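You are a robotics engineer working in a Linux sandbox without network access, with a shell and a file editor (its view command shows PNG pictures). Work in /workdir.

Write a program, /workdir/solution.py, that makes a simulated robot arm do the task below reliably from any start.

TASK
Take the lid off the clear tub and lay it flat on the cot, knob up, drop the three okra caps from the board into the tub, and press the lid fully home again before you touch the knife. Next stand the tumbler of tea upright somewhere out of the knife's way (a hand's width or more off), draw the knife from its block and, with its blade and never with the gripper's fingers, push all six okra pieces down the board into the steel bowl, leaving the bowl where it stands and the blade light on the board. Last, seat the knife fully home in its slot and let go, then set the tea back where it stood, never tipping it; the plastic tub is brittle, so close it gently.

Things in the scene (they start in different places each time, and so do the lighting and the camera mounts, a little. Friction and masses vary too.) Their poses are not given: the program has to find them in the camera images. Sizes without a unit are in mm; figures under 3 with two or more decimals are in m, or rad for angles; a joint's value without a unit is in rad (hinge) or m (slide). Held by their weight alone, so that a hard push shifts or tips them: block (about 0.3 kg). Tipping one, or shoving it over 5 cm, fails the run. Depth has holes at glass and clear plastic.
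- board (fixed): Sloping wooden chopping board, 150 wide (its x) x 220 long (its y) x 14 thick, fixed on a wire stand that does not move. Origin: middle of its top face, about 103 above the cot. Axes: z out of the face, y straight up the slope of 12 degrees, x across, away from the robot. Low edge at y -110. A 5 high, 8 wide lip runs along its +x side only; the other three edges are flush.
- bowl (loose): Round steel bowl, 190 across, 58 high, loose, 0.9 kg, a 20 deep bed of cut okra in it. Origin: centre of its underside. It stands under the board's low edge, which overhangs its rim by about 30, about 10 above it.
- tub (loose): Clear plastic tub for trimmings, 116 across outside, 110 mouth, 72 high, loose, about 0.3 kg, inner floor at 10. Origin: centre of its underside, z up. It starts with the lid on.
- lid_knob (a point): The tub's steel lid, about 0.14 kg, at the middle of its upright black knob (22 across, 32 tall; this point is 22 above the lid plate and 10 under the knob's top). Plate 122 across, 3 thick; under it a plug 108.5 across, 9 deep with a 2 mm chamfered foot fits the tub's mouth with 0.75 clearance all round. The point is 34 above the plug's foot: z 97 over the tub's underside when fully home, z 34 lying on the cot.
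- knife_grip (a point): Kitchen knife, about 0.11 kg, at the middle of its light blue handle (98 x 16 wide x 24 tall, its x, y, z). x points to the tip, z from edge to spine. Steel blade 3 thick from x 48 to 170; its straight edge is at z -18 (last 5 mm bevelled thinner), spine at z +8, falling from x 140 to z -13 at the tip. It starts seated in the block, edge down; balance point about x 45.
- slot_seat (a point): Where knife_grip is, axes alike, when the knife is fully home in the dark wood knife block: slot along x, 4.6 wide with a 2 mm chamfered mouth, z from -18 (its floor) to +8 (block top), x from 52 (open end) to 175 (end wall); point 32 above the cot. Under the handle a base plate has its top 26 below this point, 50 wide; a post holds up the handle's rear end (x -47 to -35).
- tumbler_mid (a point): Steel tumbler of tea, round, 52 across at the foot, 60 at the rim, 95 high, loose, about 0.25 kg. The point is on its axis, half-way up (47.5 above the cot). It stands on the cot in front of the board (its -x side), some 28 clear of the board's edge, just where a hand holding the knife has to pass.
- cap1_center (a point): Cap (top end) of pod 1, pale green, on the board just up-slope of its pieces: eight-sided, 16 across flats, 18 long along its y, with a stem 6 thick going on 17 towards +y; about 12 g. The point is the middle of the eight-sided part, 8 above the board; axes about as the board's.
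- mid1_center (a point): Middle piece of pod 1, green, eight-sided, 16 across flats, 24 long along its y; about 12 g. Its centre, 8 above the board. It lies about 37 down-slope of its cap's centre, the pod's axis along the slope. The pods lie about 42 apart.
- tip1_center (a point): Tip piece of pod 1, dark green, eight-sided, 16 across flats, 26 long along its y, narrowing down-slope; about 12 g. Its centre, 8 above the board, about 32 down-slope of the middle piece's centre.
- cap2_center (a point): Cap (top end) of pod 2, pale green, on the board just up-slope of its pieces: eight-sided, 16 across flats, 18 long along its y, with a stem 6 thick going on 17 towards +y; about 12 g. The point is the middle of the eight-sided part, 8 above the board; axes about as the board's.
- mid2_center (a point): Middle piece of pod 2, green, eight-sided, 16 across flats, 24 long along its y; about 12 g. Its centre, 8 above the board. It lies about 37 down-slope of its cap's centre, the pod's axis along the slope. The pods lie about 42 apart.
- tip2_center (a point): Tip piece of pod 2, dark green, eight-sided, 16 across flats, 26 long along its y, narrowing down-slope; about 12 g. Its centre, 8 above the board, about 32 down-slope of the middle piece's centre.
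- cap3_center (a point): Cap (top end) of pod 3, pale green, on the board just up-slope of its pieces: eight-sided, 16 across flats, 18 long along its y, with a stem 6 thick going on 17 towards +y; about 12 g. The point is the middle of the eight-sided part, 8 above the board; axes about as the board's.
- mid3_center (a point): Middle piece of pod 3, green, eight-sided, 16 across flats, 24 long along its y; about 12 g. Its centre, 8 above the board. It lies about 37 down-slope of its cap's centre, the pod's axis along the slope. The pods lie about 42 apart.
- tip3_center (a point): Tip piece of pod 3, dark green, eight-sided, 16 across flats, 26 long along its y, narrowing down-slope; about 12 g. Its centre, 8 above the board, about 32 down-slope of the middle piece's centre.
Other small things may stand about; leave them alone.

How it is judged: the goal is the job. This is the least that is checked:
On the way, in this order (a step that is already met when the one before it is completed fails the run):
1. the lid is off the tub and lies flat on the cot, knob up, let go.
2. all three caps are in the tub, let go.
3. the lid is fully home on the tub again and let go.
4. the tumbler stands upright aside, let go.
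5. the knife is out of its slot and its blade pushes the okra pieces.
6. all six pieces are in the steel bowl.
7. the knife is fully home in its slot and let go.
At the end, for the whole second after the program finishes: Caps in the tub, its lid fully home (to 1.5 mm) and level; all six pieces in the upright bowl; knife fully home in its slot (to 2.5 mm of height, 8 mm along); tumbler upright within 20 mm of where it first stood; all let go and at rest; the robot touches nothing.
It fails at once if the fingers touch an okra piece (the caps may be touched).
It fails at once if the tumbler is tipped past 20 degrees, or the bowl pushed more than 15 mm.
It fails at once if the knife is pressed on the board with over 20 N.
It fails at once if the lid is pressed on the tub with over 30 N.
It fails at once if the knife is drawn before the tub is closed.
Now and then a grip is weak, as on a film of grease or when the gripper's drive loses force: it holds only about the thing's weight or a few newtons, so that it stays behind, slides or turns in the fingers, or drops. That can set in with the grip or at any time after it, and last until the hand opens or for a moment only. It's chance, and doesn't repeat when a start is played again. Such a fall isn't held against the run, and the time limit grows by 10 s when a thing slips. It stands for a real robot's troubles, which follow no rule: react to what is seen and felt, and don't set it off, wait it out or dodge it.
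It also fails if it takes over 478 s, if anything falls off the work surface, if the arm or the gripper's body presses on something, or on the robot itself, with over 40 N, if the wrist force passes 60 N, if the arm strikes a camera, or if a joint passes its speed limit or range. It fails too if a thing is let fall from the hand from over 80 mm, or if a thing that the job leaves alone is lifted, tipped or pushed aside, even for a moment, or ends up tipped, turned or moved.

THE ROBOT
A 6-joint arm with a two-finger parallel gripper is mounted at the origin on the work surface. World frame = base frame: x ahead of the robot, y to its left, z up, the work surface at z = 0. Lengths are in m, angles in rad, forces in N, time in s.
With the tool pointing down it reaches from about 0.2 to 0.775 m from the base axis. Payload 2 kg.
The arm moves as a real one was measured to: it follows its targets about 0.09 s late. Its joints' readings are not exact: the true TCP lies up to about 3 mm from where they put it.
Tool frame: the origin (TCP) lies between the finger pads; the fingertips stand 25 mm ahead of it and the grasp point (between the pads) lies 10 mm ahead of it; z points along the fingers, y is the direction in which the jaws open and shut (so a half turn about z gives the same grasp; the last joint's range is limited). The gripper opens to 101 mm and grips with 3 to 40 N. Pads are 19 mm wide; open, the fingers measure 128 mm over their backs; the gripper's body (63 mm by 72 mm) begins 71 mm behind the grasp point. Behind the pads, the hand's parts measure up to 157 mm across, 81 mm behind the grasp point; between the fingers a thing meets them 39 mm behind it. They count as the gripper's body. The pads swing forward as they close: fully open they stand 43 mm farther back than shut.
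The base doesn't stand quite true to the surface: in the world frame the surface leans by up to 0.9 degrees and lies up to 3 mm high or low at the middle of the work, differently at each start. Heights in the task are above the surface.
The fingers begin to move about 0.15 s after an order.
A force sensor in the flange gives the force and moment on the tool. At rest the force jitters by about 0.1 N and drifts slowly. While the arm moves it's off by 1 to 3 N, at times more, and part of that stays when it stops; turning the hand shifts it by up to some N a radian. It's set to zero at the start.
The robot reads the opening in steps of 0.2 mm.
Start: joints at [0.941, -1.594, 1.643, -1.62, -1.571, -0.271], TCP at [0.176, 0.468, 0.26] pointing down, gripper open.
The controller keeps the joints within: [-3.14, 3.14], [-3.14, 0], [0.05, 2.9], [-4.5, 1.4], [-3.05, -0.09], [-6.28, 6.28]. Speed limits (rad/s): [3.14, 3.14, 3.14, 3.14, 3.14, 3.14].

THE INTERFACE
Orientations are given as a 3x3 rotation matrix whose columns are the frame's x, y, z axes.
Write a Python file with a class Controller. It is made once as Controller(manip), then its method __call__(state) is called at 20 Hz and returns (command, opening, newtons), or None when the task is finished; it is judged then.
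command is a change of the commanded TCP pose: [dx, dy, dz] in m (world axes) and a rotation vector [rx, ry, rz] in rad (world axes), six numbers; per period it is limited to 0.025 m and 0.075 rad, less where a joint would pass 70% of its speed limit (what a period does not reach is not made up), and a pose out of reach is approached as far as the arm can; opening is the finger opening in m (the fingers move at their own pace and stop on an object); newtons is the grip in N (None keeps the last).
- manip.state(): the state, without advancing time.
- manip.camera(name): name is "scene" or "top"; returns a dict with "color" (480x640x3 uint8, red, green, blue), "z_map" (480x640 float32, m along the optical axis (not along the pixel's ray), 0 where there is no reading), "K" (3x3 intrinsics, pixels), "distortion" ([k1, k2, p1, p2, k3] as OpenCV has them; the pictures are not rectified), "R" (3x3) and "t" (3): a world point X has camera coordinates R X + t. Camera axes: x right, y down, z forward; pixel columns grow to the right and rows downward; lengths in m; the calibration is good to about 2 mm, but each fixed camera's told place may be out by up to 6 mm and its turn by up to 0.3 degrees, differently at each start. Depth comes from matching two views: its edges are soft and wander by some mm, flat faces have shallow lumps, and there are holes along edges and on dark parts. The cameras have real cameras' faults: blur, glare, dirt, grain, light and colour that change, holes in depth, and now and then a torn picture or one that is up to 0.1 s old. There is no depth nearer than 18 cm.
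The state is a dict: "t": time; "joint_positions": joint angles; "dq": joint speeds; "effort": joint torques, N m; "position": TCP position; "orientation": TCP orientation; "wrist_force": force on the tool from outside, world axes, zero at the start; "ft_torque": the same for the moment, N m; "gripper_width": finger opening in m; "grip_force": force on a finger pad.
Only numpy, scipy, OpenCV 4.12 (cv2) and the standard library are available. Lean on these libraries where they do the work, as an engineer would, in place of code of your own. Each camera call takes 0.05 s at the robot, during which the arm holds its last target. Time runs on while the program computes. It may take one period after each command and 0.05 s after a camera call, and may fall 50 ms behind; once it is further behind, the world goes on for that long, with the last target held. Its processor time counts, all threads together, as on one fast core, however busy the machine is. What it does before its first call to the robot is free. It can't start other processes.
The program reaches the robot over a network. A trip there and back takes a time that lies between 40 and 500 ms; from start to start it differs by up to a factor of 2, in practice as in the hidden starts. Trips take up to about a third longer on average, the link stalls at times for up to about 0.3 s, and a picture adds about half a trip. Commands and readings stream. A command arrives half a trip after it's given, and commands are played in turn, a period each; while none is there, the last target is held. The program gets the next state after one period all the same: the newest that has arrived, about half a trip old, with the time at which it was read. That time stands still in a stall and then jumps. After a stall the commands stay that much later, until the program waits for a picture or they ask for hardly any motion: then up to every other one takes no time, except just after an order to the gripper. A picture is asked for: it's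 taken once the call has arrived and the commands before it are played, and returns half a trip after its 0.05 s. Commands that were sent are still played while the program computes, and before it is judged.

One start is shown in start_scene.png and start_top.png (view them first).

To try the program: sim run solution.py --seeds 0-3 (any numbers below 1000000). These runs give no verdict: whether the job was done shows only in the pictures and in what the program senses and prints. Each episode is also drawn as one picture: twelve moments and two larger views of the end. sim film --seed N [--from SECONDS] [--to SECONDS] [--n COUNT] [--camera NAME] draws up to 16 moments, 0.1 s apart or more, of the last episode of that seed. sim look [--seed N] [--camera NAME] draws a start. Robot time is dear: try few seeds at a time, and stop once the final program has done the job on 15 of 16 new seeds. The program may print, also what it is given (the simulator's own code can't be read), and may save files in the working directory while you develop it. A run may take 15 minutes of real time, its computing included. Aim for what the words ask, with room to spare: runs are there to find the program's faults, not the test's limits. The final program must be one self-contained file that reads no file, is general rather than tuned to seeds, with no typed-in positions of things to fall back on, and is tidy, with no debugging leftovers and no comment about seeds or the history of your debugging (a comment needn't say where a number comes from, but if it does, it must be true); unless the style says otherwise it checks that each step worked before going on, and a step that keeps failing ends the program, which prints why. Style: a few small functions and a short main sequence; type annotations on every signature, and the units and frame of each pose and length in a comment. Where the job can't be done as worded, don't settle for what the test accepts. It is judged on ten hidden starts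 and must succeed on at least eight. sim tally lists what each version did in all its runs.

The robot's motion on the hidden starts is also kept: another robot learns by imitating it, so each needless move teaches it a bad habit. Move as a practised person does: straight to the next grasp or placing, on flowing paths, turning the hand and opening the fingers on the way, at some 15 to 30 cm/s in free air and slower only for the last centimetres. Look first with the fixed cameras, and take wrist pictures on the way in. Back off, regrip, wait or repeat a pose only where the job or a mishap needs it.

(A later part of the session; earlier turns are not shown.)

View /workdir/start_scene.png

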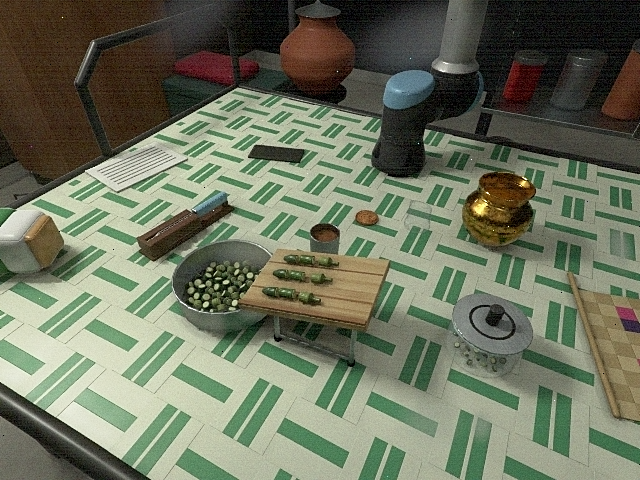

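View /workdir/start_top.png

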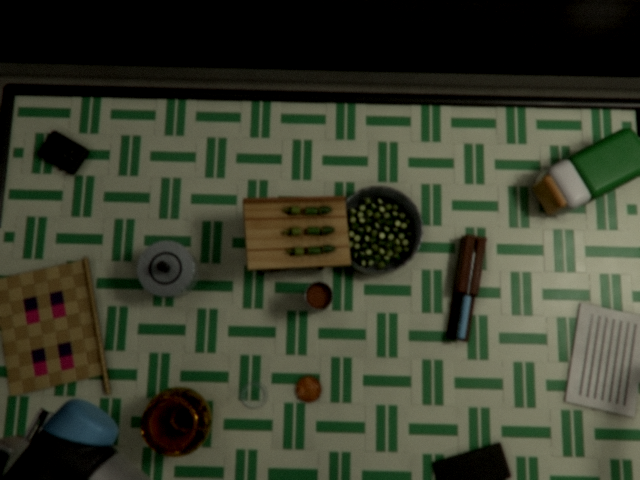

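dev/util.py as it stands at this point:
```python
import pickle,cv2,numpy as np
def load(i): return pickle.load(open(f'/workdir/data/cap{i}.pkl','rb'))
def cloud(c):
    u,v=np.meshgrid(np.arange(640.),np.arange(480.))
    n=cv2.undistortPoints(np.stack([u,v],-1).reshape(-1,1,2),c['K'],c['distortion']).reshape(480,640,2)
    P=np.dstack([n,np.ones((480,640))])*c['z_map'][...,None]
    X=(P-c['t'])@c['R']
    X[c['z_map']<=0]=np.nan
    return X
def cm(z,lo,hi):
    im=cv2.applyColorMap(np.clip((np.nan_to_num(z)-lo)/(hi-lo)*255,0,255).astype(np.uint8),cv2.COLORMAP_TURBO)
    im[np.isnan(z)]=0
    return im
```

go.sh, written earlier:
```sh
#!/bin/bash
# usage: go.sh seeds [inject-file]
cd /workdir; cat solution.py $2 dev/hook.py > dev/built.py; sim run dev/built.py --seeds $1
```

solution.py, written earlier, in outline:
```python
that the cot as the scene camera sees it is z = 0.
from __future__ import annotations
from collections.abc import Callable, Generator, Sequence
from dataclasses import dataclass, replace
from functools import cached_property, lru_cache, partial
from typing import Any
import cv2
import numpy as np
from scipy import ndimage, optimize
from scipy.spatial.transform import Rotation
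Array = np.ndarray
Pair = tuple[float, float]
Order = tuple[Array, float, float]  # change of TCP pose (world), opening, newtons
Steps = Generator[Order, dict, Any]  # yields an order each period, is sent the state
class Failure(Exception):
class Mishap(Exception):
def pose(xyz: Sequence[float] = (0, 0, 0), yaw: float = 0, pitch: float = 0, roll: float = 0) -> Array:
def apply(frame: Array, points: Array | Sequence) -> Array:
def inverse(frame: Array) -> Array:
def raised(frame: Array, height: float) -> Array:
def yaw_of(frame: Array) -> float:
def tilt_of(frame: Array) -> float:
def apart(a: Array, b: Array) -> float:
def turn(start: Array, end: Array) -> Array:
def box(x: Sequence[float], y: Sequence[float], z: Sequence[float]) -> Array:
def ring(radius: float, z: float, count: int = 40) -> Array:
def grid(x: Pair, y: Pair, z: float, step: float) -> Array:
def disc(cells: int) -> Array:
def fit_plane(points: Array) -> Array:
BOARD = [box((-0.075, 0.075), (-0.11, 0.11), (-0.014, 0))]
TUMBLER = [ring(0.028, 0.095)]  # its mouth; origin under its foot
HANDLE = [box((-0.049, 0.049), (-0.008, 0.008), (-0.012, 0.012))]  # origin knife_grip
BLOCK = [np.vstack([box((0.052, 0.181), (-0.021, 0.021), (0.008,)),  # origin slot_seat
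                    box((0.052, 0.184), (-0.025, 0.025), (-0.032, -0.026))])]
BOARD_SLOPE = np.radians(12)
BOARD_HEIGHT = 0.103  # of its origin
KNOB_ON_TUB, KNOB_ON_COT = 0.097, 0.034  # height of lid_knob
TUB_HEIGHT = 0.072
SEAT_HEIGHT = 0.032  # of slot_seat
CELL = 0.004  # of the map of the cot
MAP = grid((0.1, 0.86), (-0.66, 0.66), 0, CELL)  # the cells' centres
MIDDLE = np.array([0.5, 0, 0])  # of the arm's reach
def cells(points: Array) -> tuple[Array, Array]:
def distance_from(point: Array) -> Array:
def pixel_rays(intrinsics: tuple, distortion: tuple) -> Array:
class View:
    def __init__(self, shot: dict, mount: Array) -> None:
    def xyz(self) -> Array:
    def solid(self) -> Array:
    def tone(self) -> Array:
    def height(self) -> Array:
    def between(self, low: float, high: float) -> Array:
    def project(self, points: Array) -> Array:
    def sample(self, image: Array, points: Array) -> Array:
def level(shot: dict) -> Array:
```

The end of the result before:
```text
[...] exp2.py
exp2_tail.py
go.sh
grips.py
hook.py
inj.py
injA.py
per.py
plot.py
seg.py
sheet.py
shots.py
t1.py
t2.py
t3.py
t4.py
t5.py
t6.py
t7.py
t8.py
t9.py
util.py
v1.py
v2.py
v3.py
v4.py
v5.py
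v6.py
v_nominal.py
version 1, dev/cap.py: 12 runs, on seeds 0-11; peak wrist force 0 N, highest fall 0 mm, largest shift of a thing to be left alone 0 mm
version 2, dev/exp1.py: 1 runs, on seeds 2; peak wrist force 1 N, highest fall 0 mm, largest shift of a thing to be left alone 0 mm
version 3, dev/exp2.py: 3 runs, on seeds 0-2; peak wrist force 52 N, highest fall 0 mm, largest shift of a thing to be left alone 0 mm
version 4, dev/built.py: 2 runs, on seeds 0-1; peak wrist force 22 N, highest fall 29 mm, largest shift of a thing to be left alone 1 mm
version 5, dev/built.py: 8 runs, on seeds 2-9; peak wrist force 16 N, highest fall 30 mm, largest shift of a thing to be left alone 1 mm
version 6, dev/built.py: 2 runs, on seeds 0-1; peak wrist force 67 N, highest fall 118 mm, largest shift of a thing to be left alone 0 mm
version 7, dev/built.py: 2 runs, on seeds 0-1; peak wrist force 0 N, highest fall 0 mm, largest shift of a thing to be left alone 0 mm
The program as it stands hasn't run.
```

```bash
cd /workdir/dev && cat > smoke.py <<'EOF'
import sys;sys.path.insert(0,'/workdir')
import solution as S
from solution import *
from util import load
import time
class M:
    def __init__(s,d): s.d=d
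    def camera(s,n): return s.d[n][0]
real={k:getattr(S,k) for k in ('fit_lid','fit_tumbler','find_okra','sight_hand','fit_tub','measure_droop','fit_knife','fit_seat')}
for i in map(int,sys.argv[1:] or range(12)):
    for k,v in real.items(): setattr(S,k,v)
    d=load(i); st=dict(d['state']); j=Job(Robot(M(d),st))
    n=[0]
    def okra(v,b):
        n[0]+=1; return j.okra if n[0]==1 else j.okra[:0]
    S.fit_lid=lambda v,g:g; S.fit_tumbler=lambda v,g:g; S.find_okra=okra; S.sight_hand=lambda v,h:np.zeros(3); S.fit_tub=lambda v,g:g
    S.measure_droop=lambda *a:0.; S.fit_knife=lambda v,s:s; S.fit_seat=lambda v,g:g
    g=j.run(); o=next(g); t=0; mx=np.zeros(2)
    try:
        while True:
            st=dict(st); st['position']=st['position']+o[0][:3]; st['orientation']=Rotation.from_rotvec(o[0][3:]).as_matrix()@st['orientation']
            st['gripper_width']=o[1]+.003; st['grip_force']=o[2]; t+=.05
            mx=np.maximum(mx,[np.linalg.norm(o[0][:3]),np.linalg.norm(o[0][3:])])
            o=g.send(st)
    except StopIteration: print(i,round(t,1),mx.round(4))
EOF
python3 smoke.py
```

```text
Done: every step was checked.
0 51.2 [0.014  0.0502]
Done: every step was checked.
1 50.8 [0.014  0.0525]
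Done: every step was checked.
2 51.3 [0.014  0.0506]
Done: every step was checked.
3 56.1 [0.014  0.0419]
Done: every step was checked.
4 55.9 [0.014  0.0462]
Done: every step was checked.
5 55.7 [0.014  0.0431]
Done: every step was checked.
6 55.4 [0.014  0.0434]
Done: every step was checked.
7 55.1 [0.014  0.0427]
Done: every step was checked.
8 51.5 [0.014  0.0535]
Done: every step was checked.
9 50.9 [0.014  0.0516]
Done: every step was checked.
10 55.3 [0.014  0.0423]
Done: every step was checked.
11 55.8 [0.014  0.0426]
```

```bash
cd /workdir && dev/go.sh 0-1; cd dev; cat grips.py; python3 grips.py 3009 4705
```

```text
seed 0: ran (82.57 s, 0.43 s of it while the program computed)
  peaks (forces smoothed over 0.04 s; joint_speed as a share of its limit): {'wrist_N': 14.95, 'joint_speed': 0.25}
  printed:
    Trying to drop a cap into the tub: it slipped from the fingers
    Trying to close the tub: the lid is not fully home
    Done: every step was checked.
    run_3009
seed 1: ran (77.04 s, 0.38 s of it while the program computed)
  peaks (forces smoothed over 0.04 s; joint_speed as a share of its limit): {'wrist_N': 16.37, 'joint_speed': 0.4}
  printed:
    Trying to clear the board: the knife turned in the fingers
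    Done: every step was checked.
    run_4705
seed 0 drawn, picture: /workdir/pics/film_32_0.png
seed 1 drawn, picture: /workdir/pics/film_32_1.png
2 run
from shots import *
np.set_printoptions(precision=1,suppress=True,linewidth=220)
for n in sys.argv[1:]:
    d=load(n);L=d['log'];B=inverse(d['job']['base'])
    g=np.array([l['state']['grip_force'] for l in L]);w=np.array([l['state']['gripper_width'] for l in L])*1e3;t=np.array([l['state']['t'] for l in L])
    F=np.array([l['state']['wrist_force'][2] for l in L])
    lab,k=ndimage.label(g>0.05);print(n,end=': ')
    for i in range(1,k+1):
        m=np.flatnonzero(lab==i);c=m[2:-2] if len(m)>6 else m
        print(f'[{t[m[0]]:.1f}-{t[m[-1]]:.1f} w{w[c].min():.1f}-{w[c].max():.1f} g{g[c].min():.1f}-{g[c].max():.1f} F{F[m].max():.0f}]',end=' ')
    print()
3009: [4.8-7.9 w21.4-21.9 g3.2-9.8 F14] [11.1-11.6 w15.6-16.0 g0.8-8.4 F6] [14.5-17.0 w15.6-15.6 g8.3-8.5 F4] [19.7-22.2 w15.6-15.6 g8.6-8.7 F4] [24.9-27.6 w15.3-15.3 g8.2-8.3 F6] [29.8-33.2 w21.4-21.6 g8.5-11.1 F6] [40.8-43.8 w21.4-21.4 g7.9-9.2 F13] [46.3-49.6 w21.4-21.4 g8.7-9.7 F13] [53.9-57.2 w60.0-60.0 g8.3-10.4 F14] [61.8-71.6 w15.6-15.8 g10.3-11.8 F13] [76.2-79.8 w60.0-60.0 g8.3-10.5 F14] 
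4705: [7.3-10.5 w21.4-21.4 g8.5-9.7 F15] [14.4-17.3 w15.3-15.3 g8.6-8.7 F2] [20.3-23.4 w15.3-15.3 g8.5-8.7 F2] [26.6-29.6 w15.3-15.3 g8.5-8.6 F2] [31.7-36.0 w21.4-21.4 g8.3-9.6 F14] [40.6-44.0 w59.3-59.3 g8.6-9.8 F13] [48.4-52.4 w15.6-15.8 g9.6-11.0 F14] [56.0-66.5 w15.6-15.6 g10.1-10.5 F16] [70.7-74.1 w59.3-59.3 g8.7-10.1 F12]
```

View /workdir/pics/film_32_0.png

```bash
cd /workdir/dev; cat shots.py seg.py; python3 seg.py 3009 10.5 13 32.0 34.2
```

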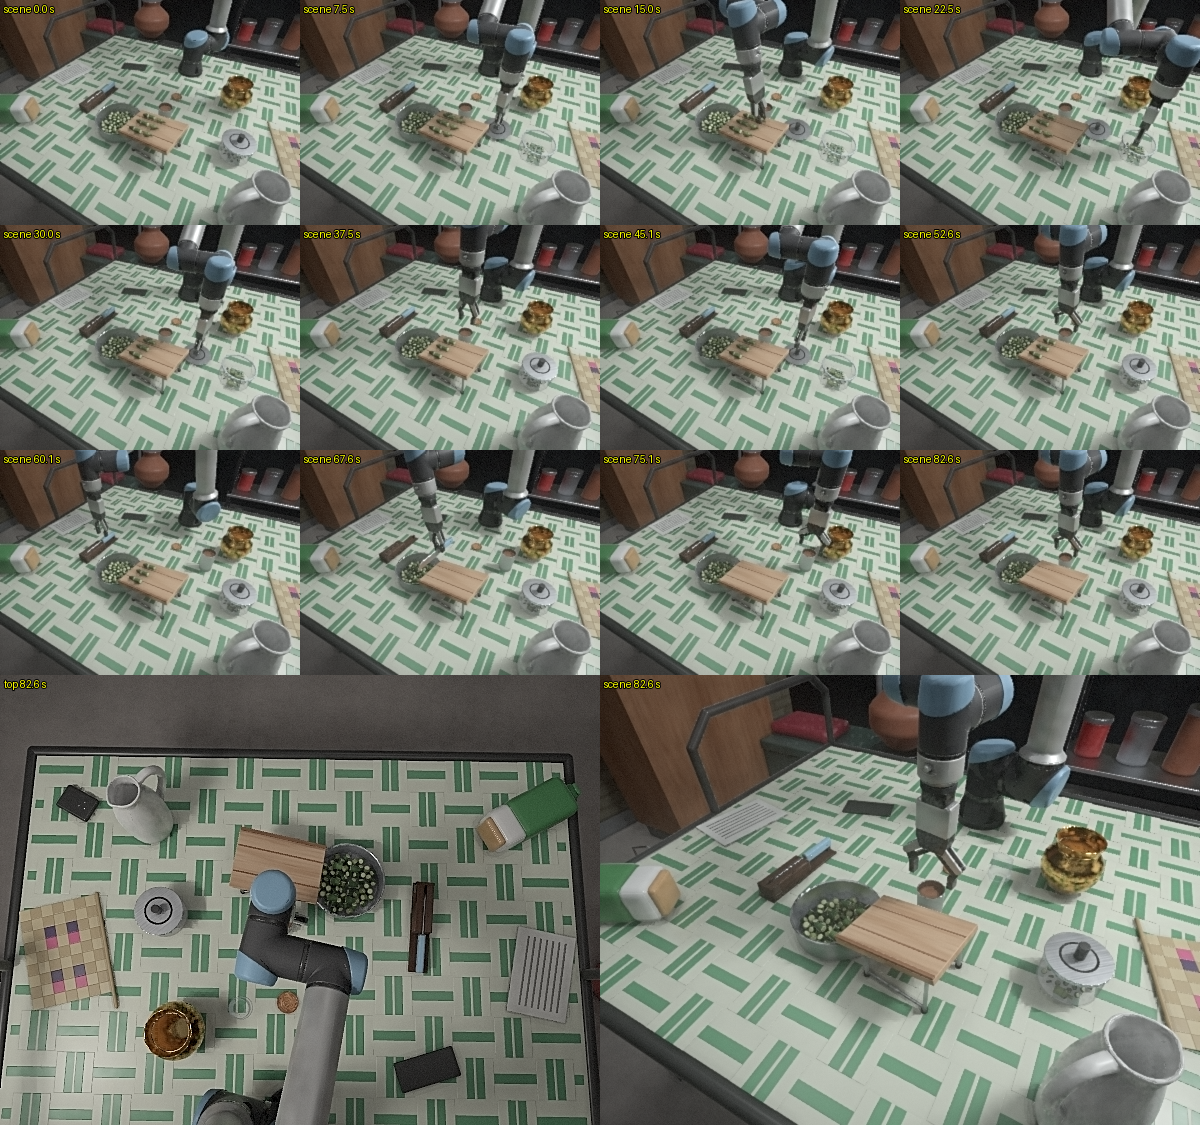

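```text
import sys;sys.path.insert(0,'/workdir')
from solution import *
from util import cm
import pickle
def load(n): return pickle.load(open(f'/workdir/data/run_{n}.pkl','rb'))
def view(d,i): s=d['shots'][i];return View(s['shot'],d['job']['mounts'][s['name']])
def crop(v,p,h=70,s=3.4,im=None):
    u,w=v.project(np.array(p)).astype(int);im=v.shot['color'][...,::-1] if im is None else im
    return cv2.resize(np.pad(im,((2*h,2*h),(2*h,2*h),(0,0)))[w+h:w+3*h,u+h:u+3*h],None,fx=s,fy=s,interpolation=cv2.INTER_CUBIC)
if __name__=='__main__':
    rows=[]
    for n in sys.argv[1:]:
        d=load(n);r=[];q=[]
        for i,p in((3,d['job']['lid'][:3,3]-(0,0,.05)),(6,None),(7,None),(8,d['job']['knife'][:3,3]+(.06,0,0))):
            v=view(d,i);p=d['shots'][i]['hand'][:3,3]+(.04,0,-.02) if p is None else p
            r.append(crop(v,p));q.append(crop(v,p,im=cm(v.xyz[...,2],0,.2)))
        rows+=[np.hstack(r),np.hstack(q)]
    cv2.imwrite('../pics/v.png',np.vstack(rows))
from shots import *
np.set_printoptions(precision=2,suppress=True,linewidth=220)
d=load(sys.argv[1]);B=inverse(d['job']['base']);a=list(map(float,sys.argv[2:]))
for t0,t1 in zip(a[::2],a[1::2]):
    for l in d['log']:
        s=l['state']
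        if t0<s['t']<t1: print(round(s['t'],2),apply(B,s['position'])*1e3,round(s['gripper_width']*1e3,1),round(s['grip_force'],1),s['wrist_force'],s['ft_torque'])
    print()
10.52 [572.13  50.44 155.29] 28.9 0.0 [-1.98 -0.41  2.3 ] [-0.37  0.14  0.03]
10.57 [572.19  52.01 148.4 ] 28.9 0.0 [-1.88 -0.6   2.14] [-0.35  0.11  0.02]
10.62 [572.21  53.34 142.4 ] 28.9 0.0 [-1.75 -0.47  1.54] [-0.35  0.14  0.01]
10.68 [572.29  54.43 137.38] 28.9 0.0 [-1.9  -0.01  2.56] [-0.35  0.14  0.02]
10.72 [572.37  54.96 134.86] 28.9 0.0 [-2.13 -0.15  3.41] [-0.34  0.14  0.02]
10.77 [572.49  55.42 132.66] 28.9 0.0 [-2.85  0.08  2.38] [-0.35  0.13  0.02]
10.82 [572.6   55.74 131.11] 28.9 0.0 [-2.37 -0.4   2.07] [-0.35  0.12  0.02]
10.88 [572.61  55.98 130.01] 28.9 0.0 [-2.35  0.32  2.1 ] [-0.33  0.13  0.01]
10.93 [572.63  56.05 129.64] 28.9 0.0 [-2.19  0.33  1.68] [-0.34  0.13  0.02]
10.97 [572.67  56.06 129.58] 28.9 0.0 [-2.16  0.58  2.01] [-0.35  0.13  0.03]
11.02 [572.69  56.06 129.56] 27.0 0.0 [-1.95  0.37  1.72] [-0.34  0.11  0.02]
11.07 [572.7   56.06 129.58] 20.9 0.0 [-2.    0.63  1.75] [-0.36  0.13  0.01]
11.12 [572.72  56.05 129.59] 15.6 8.7 [-3.74 -0.61  5.96] [-0.27  0.6   0.12]
11.17 [572.74  56.03 129.66] 15.6 8.4 [-2.85  0.1   2.97] [-0.37  0.22  0.05]
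11.22 [572.74  56.03 129.66] 15.6 8.4 [-2.81  0.32  2.49] [-0.35  0.22  0.04]
11.28 [572.74  56.03 129.66] 15.6 8.4 [-2.86  0.13  2.85] [-0.36  0.23  0.04]
11.32 [572.74  56.04 129.66] 15.6 7.2 [-2.42  0.3   1.95] [-0.37  0.12  0.03]
11.37 [572.71  56.04 129.61] 15.8 1.4 [-2.59  0.38  1.93] [-0.36  0.15  0.02]
11.42 [572.7   56.05 129.59] 16.0 1.0 [-2.36  0.02  2.02] [-0.35  0.13  0.02]
11.47 [572.65  56.06 129.7 ] 16.0 0.8 [-2.57  0.37  1.21] [-0.36  0.11  0.04]
11.52 [572.63  56.07 130.29] 16.0 0.8 [-2.21  0.29  1.18] [-0.38  0.13  0.02]
11.57 [572.56  56.07 131.89] 16.0 0.8 [-2.24  0.6   0.81] [-0.39  0.11  0.01]
11.62 [572.5   56.06 135.87] 16.0 0.7 [-2.66 -0.26  1.41] [-0.39  0.12  0.02]
11.67 [572.47  56.06 140.43] 14.6 0.0 [-2.16 -0.73  1.2 ] [-0.4   0.12  0.02]
11.72 [572.51  56.08 147.83] 11.4 0.0 [-2.12 -0.86  1.43] [-0.38  0.12  0.04]
11.77 [572.61  56.17 156.7 ] 11.4 0.0 [-2.27 -0.7   1.34] [-0.36  0.12  0.02]
11.82 [572.61  56.89 167.19] 11.7 0.0 [-3.29 -1.31  2.82] [-0.46  0.08  0.03]
11.88 [572.21  59.12 174.82] 11.7 0.0 [-2.43 -2.32  2.33] [-0.52  0.07  0.  ]
11.92 [571.39  62.83 179.75] 11.7 0.0 [-0.32 -1.35  3.34] [-0.51  0.07  0.01]
11.97 [569.42  71.27 184.6 ] 11.7 0.0 [-1.3  -2.53  1.87] [-0.54  0.09  0.01]
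12.03 [567.1   81.25 187.29] 11.7 0.0 [-1.62 -1.17  1.25] [-0.38  0.09  0.03]
12.07 [565.    90.33 188.89] 11.7 0.0 [-1.35  0.26  1.53] [-0.23  0.12  0.02]
12.12 [562.66 100.04 190.29] 11.7 0.0 [-1.6   0.45  1.92] [-0.19  0.15  0.04]
12.17 [560.84 107.6  191.3 ] 11.7 0.0 [-2.52  0.69  0.41] [-0.19  0.16  0.02]
12.22 [559.6  112.75 191.98] 11.7 0.0 [-2.46  0.63  2.33] [-0.17  0.17  0.04]
12.27 [558.93 115.49 192.33] 11.7 0.0 [-3.06  1.21  1.42] [-0.16  0.16  0.04]
12.32 [558.69 116.45 192.43] 11.7 0.0 [-2.43  0.99  1.73] [-0.27  0.15  0.03]
12.37 [558.66 116.6  192.41] 13.6 0.0 [-2.08  0.55  1.94] [-0.28  0.13  0.02]
12.43 [558.65 116.6  192.39] 20.9 0.0 [-2.22  0.65  1.58] [-0.31  0.14  0.03]
12.47 [558.65 116.59 192.37] 27.2 0.0 [-2.46  0.5   2.31] [-0.32  0.13  0.01]
12.52 [558.66 116.57 192.36] 28.9 0.0 [-1.93  0.42  1.55] [-0.31  0.12  0.02]

32.02 [500.48 343.76 132.64] 21.4 8.5 [-2.06  0.87 -0.24] [0.01 0.06 0.  ]
32.07 [500.5  343.76 130.66] 21.4 8.5 [-2.13  0.74 -0.96] [-0.01  0.07  0.01]
32.12 [500.51 343.77 128.67] 21.4 8.5 [-2.32  0.49 -0.96] [-0.01  0.05 -0.  ]
32.17 [500.52 343.76 126.68] 21.4 8.5 [-2.65  0.63  0.06] [ 0.01  0.07 -0.  ]
32.22 [500.52 343.76 124.68] 21.4 8.5 [-2.07  0.56 -1.17] [ 0.01  0.07 -0.01]
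32.27 [500.52 343.76 122.67] 21.4 8.5 [-1.83  0.15 -0.94] [-0.01  0.05  0.  ]
32.32 [500.52 343.76 120.68] 21.4 8.5 [-1.8   0.   -1.83] [0.01 0.07 0.01]
32.37 [500.52 343.76 118.68] 21.4 8.5 [-2.53  0.48 -0.5 ] [0.02 0.06 0.  ]
32.42 [500.52 343.76 116.68] 21.4 8.5 [-2.21  0.51 -0.84] [0.01 0.04 0.01]
32.47 [500.51 343.76 114.68] 21.4 8.5 [-2.85  0.54 -0.5 ] [-0.01  0.07  0.01]
32.52 [500.67 343.77 112.46] 21.4 9.8 [0.13 0.01 2.62] [-0.08 -0.5  -0.  ]
32.57 [500.86 343.79 111.03] 21.4 10.9 [-0.82 -0.05  3.12] [-0.07 -0.18  0.01]
32.62 [500.85 343.82 109.25] 21.4 11.1 [-1.31 -0.43  3.04] [-0.02 -0.06  0.01]
32.67 [500.74 343.81 107.46] 21.4 11.1 [-1.57  0.08  2.75] [0.01 0.03 0.02]
32.72 [500.7  343.8  106.62] 21.4 11.1 [-1.41  0.72  2.94] [ 0.03  0.07 -0.  ]
32.77 [500.8  343.81 106.18] 21.6 10.9 [-0.87  0.12  5.19] [-0.11  0.06  0.  ]
32.82 [500.85 343.81 106.08] 21.6 10.8 [-1.61 -0.06  5.78] [-0.13  0.18  0.01]
32.87 [500.86 343.82 106.06] 21.6 10.8 [-1.54 -0.07  5.86] [-0.15  0.2   0.01]
32.92 [500.86 343.82 106.06] 21.6 10.8 [-2.13 -0.24  5.74] [-0.16  0.22  0.04]
32.98 [500.86 343.82 106.06] 21.6 10.8 [-2.12  0.03  5.7 ] [-0.14  0.21  0.01]
33.02 [500.86 343.83 106.07] 21.6 10.8 [-2.31 -0.08  5.58] [-0.16  0.22  0.01]
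33.07 [500.86 343.83 106.08] 21.6 10.8 [-1.94 -0.02  5.55] [-0.15  0.22  0.01]
33.12 [500.86 343.82 106.06] 21.6 10.8 [-1.93  0.02  5.8 ] [-0.15  0.2   0.01]
33.17 [500.86 343.82 106.07] 21.6 10.8 [-1.83 -0.24  5.65] [-0.16  0.23  0.02]
33.22 [500.72 343.78 105.84] 26.7 0.0 [-1.91  0.59  0.97] [-0.    0.11  0.01]
33.27 [500.6  343.78 105.68] 34.0 0.0 [-1.73  0.46  0.59] [-0.01  0.08  0.  ]
33.32 [500.6  343.78 105.65] 39.4 0.0 [-2.16  0.07  0.99] [0.   0.06 0.01]
33.37 [500.59 343.78 105.68] 41.8 0.0 [-2.13  0.13  0.68] [-0.    0.07  0.02]
33.42 [500.54 343.76 105.98] 42.0 0.0 [-2.17  0.16  0.17] [-0.01  0.07  0.01]
33.47 [500.5  343.73 107.01] 42.0 0.0 [-2.6   0.64 -0.16] [0.01 0.07 0.01]
33.52 [500.45 343.69 109.37] 42.0 0.0 [-2.75  0.39 -0.93] [-0.    0.06  0.01]
33.58 [500.39 343.66 114.47] 42.0 0.0 [-1.53  0.64 -1.43] [-0.02  0.06  0.  ]
33.62 [500.38 343.68 119.91] 42.0 0.0 [-1.14  1.69 -1.91] [-0.01  0.06 -0.01]
33.67 [500.46 343.71 129.66] 42.0 0.0 [-1.33  0.53  0.69] [ 0.02  0.05 -0.  ]
33.72 [500.57 343.63 137.33] 42.0 0.0 [-2.38  1.13 -0.31] [0.05 0.05 0.01]
33.77 [500.66 342.9  146.02] 42.0 0.0 [0.04 0.3  0.64] [0.1  0.03 0.02]
33.82 [500.55 340.79 153.  ] 42.0 0.0 [0.76 1.02 1.92] [0.16 0.04 0.02]
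33.87 [500.21 336.74 158.06] 42.0 0.0 [-0.8   1.24  1.47] [0.15 0.06 0.01]
33.92 [499.54 329.49 161.98] 42.0 0.0 [-0.01  1.05  0.97] [0.11 0.02 0.01]
33.97 [499.01 322.96 163.97] 42.0 0.0 [-1.17  1.06  1.19] [ 0.08  0.01 -0.  ]
34.02 [498.29 314.12 165.64] 42.0 0.0 [-1.66  0.44  3.39] [ 0.05  0.01 -0.01]
34.08 [497.41 303.08 166.83] 42.0 0.0 [0.02 0.99 1.25] [ 0.04  0.02 -0.01]
34.12 [496.75 295.01 167.29] 42.0 0.0 [0.4  0.33 0.65] [-0.01 -0.02 -0.  ]
34.17 [495.94 285.29 167.51] 42.0 0.0 [-0.63 -0.57 -0.46] [-0.01 -0.04 -0.  ]
```

```bash
cd /workdir/dev; python3 seg.py 3009 4.3 5.9 7.0 8.1 29.5 30.4 40.5 41.5 48.4 49.7; python3 - <<'EOF'
from shots import *
np.set_printoptions(precision=2,suppress=True,linewidth=220)
d=load('3009')
for p,s in d['job']['sightings']: print(p*1e3,s*1e3)
print(d['job']['tub'][:3,3]*1e3,d['job']['lid_rest'][:3,3]*1e3, np.degrees(yaw_of(d['job']['tub'])))
for i,s in enumerate(d['shots']):
    v=view(d,i);r=[]
    for g in('tub','lid_rest'):
        try: T=fit_lid([v],d['job'][g]);r.append((g,(T-d['job'][g])[:3,3]*1e3,round(np.degrees(tilt_of(T)),1)))
        except Mishap: pass
    print(i,s['name'],round(s['t'],1),r)
EOF
```

```text
4.32 [500.42 343.71 114.04] 42.0 0.0 [-2.23  0.68 -0.64] [ 0.01  0.09 -0.01]
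4.37 [500.46 343.74 111.37] 42.0 0.0 [-2.84  0.39 -0.79] [-0.01  0.07  0.01]
4.42 [500.52 343.76 109.46] 42.0 0.0 [-2.57  0.9  -0.13] [-0.    0.05  0.01]
4.47 [500.52 343.76 108.13] 42.0 0.0 [-1.95  0.61 -0.41] [-0.01  0.07  0.01]
4.53 [500.52 343.76 107.33] 42.0 0.0 [-1.95  0.56  0.36] [-0.02  0.08  0.01]
4.58 [500.55 343.77 107.15] 42.0 0.0 [-2.06  0.27  0.25] [0.01 0.06 0.01]
4.62 [500.58 343.77 107.12] 42.0 0.0 [-2.28  0.01  0.41] [-0.01  0.07  0.  ]
4.67 [500.59 343.79 107.13] 39.9 0.0 [-2.17 -0.11  0.07] [-0.01  0.07  0.  ]
4.72 [500.59 343.79 107.14] 33.8 0.0 [-2.12  0.37  0.3 ] [-0.01  0.07  0.02]
4.77 [500.59 343.79 107.14] 27.5 0.0 [-2.29  0.17  0.18] [-0.03  0.07  0.01]
4.82 [500.69 343.77 107.19] 21.4 9.1 [-1.61 -1.12  7.37] [-0.33  0.    0.01]
4.88 [500.73 343.78 107.28] 21.4 9.1 [-1.56 -0.12  1.36] [-0.1  -0.13  0.02]
4.92 [500.73 343.78 107.28] 21.4 9.1 [-1.69 -0.14  1.26] [-0.06 -0.11  0.01]
4.97 [500.73 343.79 107.27] 21.4 9.1 [-1.47  0.06  1.58] [-0.07 -0.12  0.02]
5.03 [500.73 343.78 107.27] 21.6 6.2 [-1.36  0.26 -0.12] [-0.03 -0.2   0.01]
5.08 [500.72 343.78 107.24] 21.6 3.6 [-1.02 -0.01  0.68] [-0.01 -0.22  0.01]
5.12 [500.72 343.78 107.23] 21.9 3.3 [-1.26  0.11  0.83] [-0.03 -0.2   0.01]
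5.17 [500.69 343.75 107.31] 21.9 3.3 [-1.26 -0.37  0.05] [-0.04 -0.29  0.02]
5.22 [500.67 343.73 107.71] 21.9 3.2 [-0.73 -0.2  -0.02] [-0.08 -0.27  0.  ]
5.27 [500.66 343.7  108.43] 21.4 8.9 [-0.7  -0.69 -1.72] [-0.1  -0.3   0.01]
5.32 [500.59 343.67 109.69] 21.4 8.9 [-0.86  0.12 -3.05] [-0.06 -0.3   0.01]
5.37 [500.59 343.67 111.46] 21.4 8.9 [-1.21  0.32 -1.66] [-0.06 -0.26  0.01]
5.42 [500.58 343.66 113.71] 21.4 8.9 [-1.63  0.47 -3.15] [-0.08 -0.27  0.  ]
5.47 [500.47 343.66 116.87] 21.4 8.9 [-2.64  0.55 -2.22] [0.   0.06 0.  ]
5.52 [500.36 343.66 121.47] 21.4 8.9 [-2.95 -0.74 -1.35] [-0.02  0.05  0.01]
5.58 [500.33 343.43 128.78] 21.4 8.9 [-2.31  1.   -1.41] [0.09 0.02 0.  ]
5.62 [500.09 342.27 135.71] 21.4 8.9 [-2.17  1.89 -1.58] [ 0.17 -0.02 -0.01]
5.67 [499.49 339.83 141.09] 21.4 8.9 [-0.24  1.75  0.08] [ 0.2  -0.03 -0.01]
5.72 [498.01 334.47 146.47] 21.4 8.9 [-0.97  0.53 -0.19] [ 0.23 -0.03 -0.  ]
5.77 [495.79 326.34 150.87] 21.4 8.9 [-0.9   0.72 -0.72] [ 0.19  0.02 -0.01]
5.82 [492.92 315.82 154.33] 21.4 8.9 [-1.51  0.34 -0.33] [0.14 0.02 0.02]
5.88 [489.04 301.54 157.17] 21.4 8.9 [-1.32 -0.29 -0.04] [0.06 0.04 0.  ]

7.02 [455.46 181.41  70.13] 21.4 8.9 [-2.26  0.15 -1.22] [-0.02  0.08  0.02]
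7.07 [455.46 181.4   68.13] 21.4 8.9 [-2.51  0.38 -0.77] [-0.01  0.08 -0.  ]
7.12 [455.45 181.41  66.12] 21.4 8.9 [-2.33  0.98 -0.57] [0.01 0.05 0.01]
7.17 [455.45 181.41  64.12] 21.4 8.9 [-1.82  1.16  0.1 ] [-0.    0.07  0.  ]
7.22 [455.47 181.4   61.8 ] 21.4 8.9 [-1.88  0.59 -1.22] [-0.    0.04  0.01]
7.27 [455.47 181.4   60.14] 21.4 8.9 [-2.51  0.99 -1.24] [0.01 0.08 0.01]
7.32 [455.48 181.39  58.14] 21.4 8.9 [-1.8   0.21 -1.12] [-0.02  0.06 -0.01]
7.37 [455.48 181.4   56.14] 21.4 8.9 [-1.92  0.64 -0.95] [-0.    0.08  0.01]
7.42 [455.46 181.4   54.13] 21.4 8.9 [-2.83  0.33 -1.14] [-0.03  0.06  0.01]
7.47 [455.46 181.4   52.13] 21.4 8.9 [-1.99  0.5  -1.3 ] [-0.01  0.05  0.01]
7.52 [455.47 181.4   50.14] 21.4 8.9 [-1.68  0.62 -1.06] [-0.01  0.04  0.  ]
7.58 [455.46 181.4   47.81] 21.4 8.9 [-1.66  0.83 -1.79] [-0.    0.05  0.  ]
7.62 [455.44 181.39  46.22] 21.4 8.9 [-1.87  0.56 -1.45] [-0.01  0.04 -0.01]
7.67 [455.47 181.41  44.73] 21.4 9.5 [-8.16  0.32 11.87] [-0.07  2.01  0.03]
7.72 [455.48 181.51  43.87] 21.4 9.8 [-7.72  0.86 12.21] [0.07 2.03 0.02]
7.77 [455.5  181.54  43.36] 21.4 9.8 [-7.94  0.84 12.36] [0.1  2.07 0.02]
7.82 [455.51 181.56  43.14] 21.4 9.8 [-8.05  1.06 12.43] [0.09 2.12 0.03]
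7.87 [455.51 181.56  43.1 ] 21.4 9.6 [-8.8   0.5  13.76] [0.05 2.35 0.02]
7.92 [455.58 181.54  43.03] 23.6 0.0 [-1.66  1.16  0.16] [-0.05  0.03  0.01]
7.97 [455.57 181.44  42.78] 29.6 0.0 [-2.09  0.31  0.11] [-0.01  0.07  0.03]
8.02 [455.55 181.42  42.7 ] 36.0 0.0 [-1.96  0.18  0.52] [ 0.01  0.05 -0.01]
8.07 [455.55 181.41  42.66] 41.6 0.0 [-1.93  0.48  0.36] [-0.02  0.06  0.01]

29.52 [455.47 181.4   44.16] 42.0 0.0 [-2.28  0.77  0.26] [-0.02  0.07  0.01]
29.57 [455.51 181.4   44.12] 42.0 0.0 [-2.28  0.17  0.13] [-0.02  0.06  0.02]
29.62 [455.53 181.39  44.12] 36.0 0.0 [-2.05  0.59 -0.25] [-0.01  0.05  0.  ]
29.67 [455.53 181.41  44.12] 30.6 0.0 [-2.12  0.4  -0.29] [0.01 0.07 0.02]
29.72 [455.54 181.41  44.13] 24.3 0.0 [-2.26  0.27 -0.08] [-0.01  0.06  0.02]
29.77 [455.56 181.41  44.2 ] 21.4 8.9 [-3.35  0.34  2.46] [-0.06  0.46  0.02]
29.82 [455.56 181.41  44.22] 21.4 8.9 [-3.4   0.71  2.28] [-0.06  0.37  0.01]
29.87 [455.56 181.42  44.21] 21.4 8.9 [-3.32  0.33  2.2 ] [-0.04  0.36  0.01]
29.92 [455.56 181.41  44.22] 21.4 8.9 [-3.28  0.53  2.18] [-0.03  0.35  0.01]
29.97 [455.57 181.41  44.23] 21.4 8.9 [-3.07  0.66  2.24] [-0.04  0.37  0.01]
30.02 [455.56 181.42  44.22] 21.4 8.9 [-3.32  0.45  1.98] [-0.05  0.37  0.  ]
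30.07 [455.56 181.42  44.21] 21.4 8.9 [-3.18  0.29  2.03] [-0.04  0.37  0.01]
30.12 [455.56 181.42  44.22] 21.4 8.9 [-3.25  0.72  2.12] [-0.04  0.36  0.01]
30.15 [455.56 181.42  44.23] 21.4 8.8 [-3.34  0.17  2.04] [-0.01  0.34  0.01]
30.15 [455.56 181.42  44.23] 21.4 8.8 [-3.34  0.17  2.04] [-0.01  0.34  0.01]
30.15 [455.56 181.42  44.23] 21.4 8.8 [-3.34  0.17  2.04] [-0.01  0.34  0.01]
30.15 [455.56 181.42  44.23] 21.4 8.8 [-3.34  0.17  2.04] [-0.01  0.34  0.01]
30.37 [455.39 181.36  47.52] 21.4 8.5 [-1.78  0.46 -2.14] [-0.01  0.05  0.01]

40.51 [501.65 343.8  109.86] 42.0 0.0 [-2.36  0.62  0.75] [-0.01 -0.07  0.01]
40.55 [501.66 343.81 109.82] 42.0 0.0 [-2.07  0.74  0.67] [-0.   -0.08 -0.02]
40.61 [501.67 343.82 109.82] 39.1 0.0 [-2.09  0.8   0.34] [ 0.01 -0.08 -0.  ]
40.66 [501.68 343.82 109.83] 32.8 0.0 [-1.76  0.78  0.73] [-0.01 -0.08 -0.01]
40.71 [501.68 343.82 109.83] 26.5 0.0 [-2.37  0.93  0.59] [ 0.   -0.09 -0.01]
40.75 [501.97 343.78 109.97] 21.4 9.4 [-5.64  0.99  7.17] [ 0.08  0.86 -0.  ]
40.8 [501.94 343.81 110.1 ] 21.4 9.2 [-1.5   0.43  2.41] [-0.16 -0.39 -0.01]
40.85 [501.94 343.8  110.09] 21.4 9.2 [-1.63  0.83  2.25] [-0.14 -0.38 -0.01]
40.9 [501.93 343.8  110.09] 21.4 9.2 [-1.26  0.54  2.56] [-0.14 -0.38  0.01]
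40.95 [501.93 343.81 110.1 ] 21.4 9.2 [-1.83  0.59  2.25] [-0.13 -0.38 -0.  ]
41.0 [501.93 343.8  110.09] 21.4 9.2 [-1.64  0.85  2.21] [-0.14 -0.39 -0.01]
41.06 [501.94 343.81 110.1 ] 21.4 9.2 [-1.45  0.67  2.3 ] [-0.13 -0.4   0.  ]
41.1 [501.93 343.79 110.16] 21.4 9.1 [-1.2   0.68  1.21] [-0.1  -0.58 -0.  ]
41.16 [501.83 343.75 110.47] 21.4 8.5 [-0.5   0.29 -1.53] [-0.06 -0.6  -0.  ]
41.2 [501.7  343.72 111.05] 21.4 8.3 [-1.53  0.83 -1.92] [-0.02 -0.42  0.01]
41.25 [501.59 343.74 112.34] 21.4 8.1 [-2.12  0.09 -1.86] [-0.08 -0.13  0.01]
41.3 [501.57 343.75 114.11] 21.4 8.1 [-1.43  0.3  -1.82] [-0.06 -0.13  0.01]
41.35 [501.56 343.73 116.36] 21.4 8.1 [-1.51  0.89 -2.59] [-0.02 -0.16  0.02]
41.41 [501.5  343.71 120.12] 21.4 8.1 [-1.67  0.82 -2.7 ] [-0.01 -0.16  0.  ]
41.46 [501.45 343.69 124.99] 21.4 8.1 [-1.09 -0.16 -4.15] [-0.02 -0.15  0.01]

48.45 [500.47 343.75 131.62] 21.4 8.7 [-1.42  0.83 -1.46] [0.   0.05 0.  ]
48.5 [500.51 343.75 129.66] 21.4 8.7 [-2.53  0.22 -0.46] [-0.01  0.08  0.01]
48.55 [500.51 343.75 127.67] 21.4 8.7 [-2.95  0.33 -0.7 ] [-0.03  0.07  0.01]
48.6 [500.52 343.76 125.68] 21.4 8.7 [-2.08 -0.28 -0.85] [0.01 0.07 0.01]
48.65 [500.52 343.75 123.68] 21.4 8.7 [-1.77 -0.51 -0.72] [0.01 0.07 0.01]
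48.7 [500.53 343.75 121.69] 21.4 8.7 [-1.78  0.22 -0.71] [0.01 0.05 0.01]
48.76 [500.52 343.76 119.35] 21.4 8.7 [-1.52 -0.07 -1.65] [-0.02  0.04  0.01]
48.8 [500.52 343.75 117.67] 21.4 8.7 [-2.42  0.78 -1.25] [-0.    0.07 -0.  ]
48.85 [500.52 343.77 115.69] 21.4 8.7 [-2.25  0.09 -1.17] [-0.    0.06 -0.  ]
48.91 [500.52 343.76 113.35] 21.4 8.7 [-1.83 -0.28 -1.44] [-0.01  0.06  0.02]
48.95 [500.51 343.76 111.69] 21.4 8.7 [-1.07  0.3  -1.4 ] [0.   0.04 0.  ]
49.01 [500.55 343.77 109.48] 21.4 8.7 [-1.35 -0.1  -0.22] [-0.01  0.07  0.01]
49.06 [500.49 343.74 107.76] 21.4 8.7 [-1.97 -0.41 -0.98] [0.01 0.06 0.02]
49.1 [500.51 343.75 106.84] 21.4 9.6 [-7.24 -2.34 12.36] [-0.66  1.7   0.01]
49.15 [500.64 343.86 106.64] 21.4 9.7 [-7.28 -1.59 12.95] [-0.57  1.59  0.03]
49.2 [500.68 343.9  106.51] 21.4 9.7 [-7.43 -1.34 12.77] [-0.54  1.62  0.03]
49.25 [500.7  343.92 106.48] 21.4 9.7 [-7.27 -1.52 12.85] [-0.56  1.61  0.03]
49.3 [500.71 343.93 106.49] 21.4 9.7 [-6.83 -1.49 12.86] [-0.55  1.57  0.04]
49.35 [500.72 343.92 106.5 ] 21.4 9.7 [-7.17 -1.15 12.36] [-0.55  1.6   0.03]
49.4 [500.71 343.93 106.49] 21.4 9.7 [-7.07 -1.55 12.51] [-0.55  1.58  0.01]
49.45 [500.73 343.94 106.5 ] 21.4 9.7 [-7.11 -1.32 12.73] [-0.54  1.58  0.01]
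49.5 [500.72 343.93 106.49] 21.4 9.7 [-6.62 -1.51 12.37] [-0.54  1.57  0.03]
49.56 [500.72 343.93 106.5 ] 21.4 9.7 [-7.04 -1.35 12.49] [-0.55  1.56  0.04]
49.6 [500.72 343.93 106.5 ] 21.4 9.7 [-6.97 -1.27 12.43] [-0.56  1.58  0.03]
49.65 [500.74 343.93 106.4 ] 23.6 0.0 [-2.44  1.17  0.6 ] [0.   0.06 0.02]

[501.05 342.39 156.14] [ 0.45 -1.4   4.  ]
[571.44  46.49 172.32] [ 0.61 -1.71  2.73]
[558.67 116.54 192.36] [ 0.76 -1.62  3.79]
[475.79  39.32 126.78] [ 0.76 -0.07  4.  ]
[475.79  39.32 170.  ] [ 0.68 -0.91  3.5 ]
[455.55 181.4   89.14] [ 0.64 -1.54  4.  ]
[475.71  38.08 126.04] [0.07 0.28 3.5 ]
[ 441.79 -319.8    88.29] [ 0.53 -0.82  2.  ]
[ 441.79 -319.56   89.85] [-0.24 -0.58  2.  ]
[514.66 -64.69 150.49] [ 0.76 -0.34  2.51]
[363.38 193.36 125.91] [-0.24 -1.6   3.5 ]
[475.98  37.79 126.17] [0.49 0.03 4.  ]
[501.05 342.39  97.  ] [456. 180.  34.] 81.27198492432467
0 top 0.3 [('tub', array([0. , 0.5, 0. ]), np.float64(0.0))]
1 scene 0.8 [('tub', array([0., 0., 0.]), np.float64(0.0))]
2 scene 3.5 [('tub', array([0., 0., 0.]), np.float64(0.0))]
3 scene 9.9 [('lid_rest', array([-1.5,  1. ,  0. ]), np.float64(0.0))]
4 scene 13.0 [('lid_rest', array([-1.5,  1. ,  0. ]), np.float64(0.0))]
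5 scene 36.1 [('tub', array([0.14, 0.2 , 3.29]), np.float64(4.3))]
6 scene 37.8 [('tub', array([-0.12,  0.21,  2.75]), np.float64(4.9))]
7 scene 45.0 [('lid_rest', array([-1.,  1.,  0.]), np.float64(0.0))]
8 scene 52.6 [('tub', array([-1.,  0.,  0.]), np.float64(0.0))]
9 scene 60.5 [('tub', array([-1.,  0.,  0.]), np.float64(0.0))]
10 scene 63.3 [('tub', array([-1.,  0.,  0.]), np.float64(0.0))]
11 scene 68.2 [('tub', array([-1.,  0.,  0.]), np.float64(0.0))]
12 scene 74.9 [('tub', array([-1.,  0.,  0.]), np.float64(0.0))]
13 scene 81.1 [('tub', array([-1.,  0.,  0.]), np.float64(0.0))]
```

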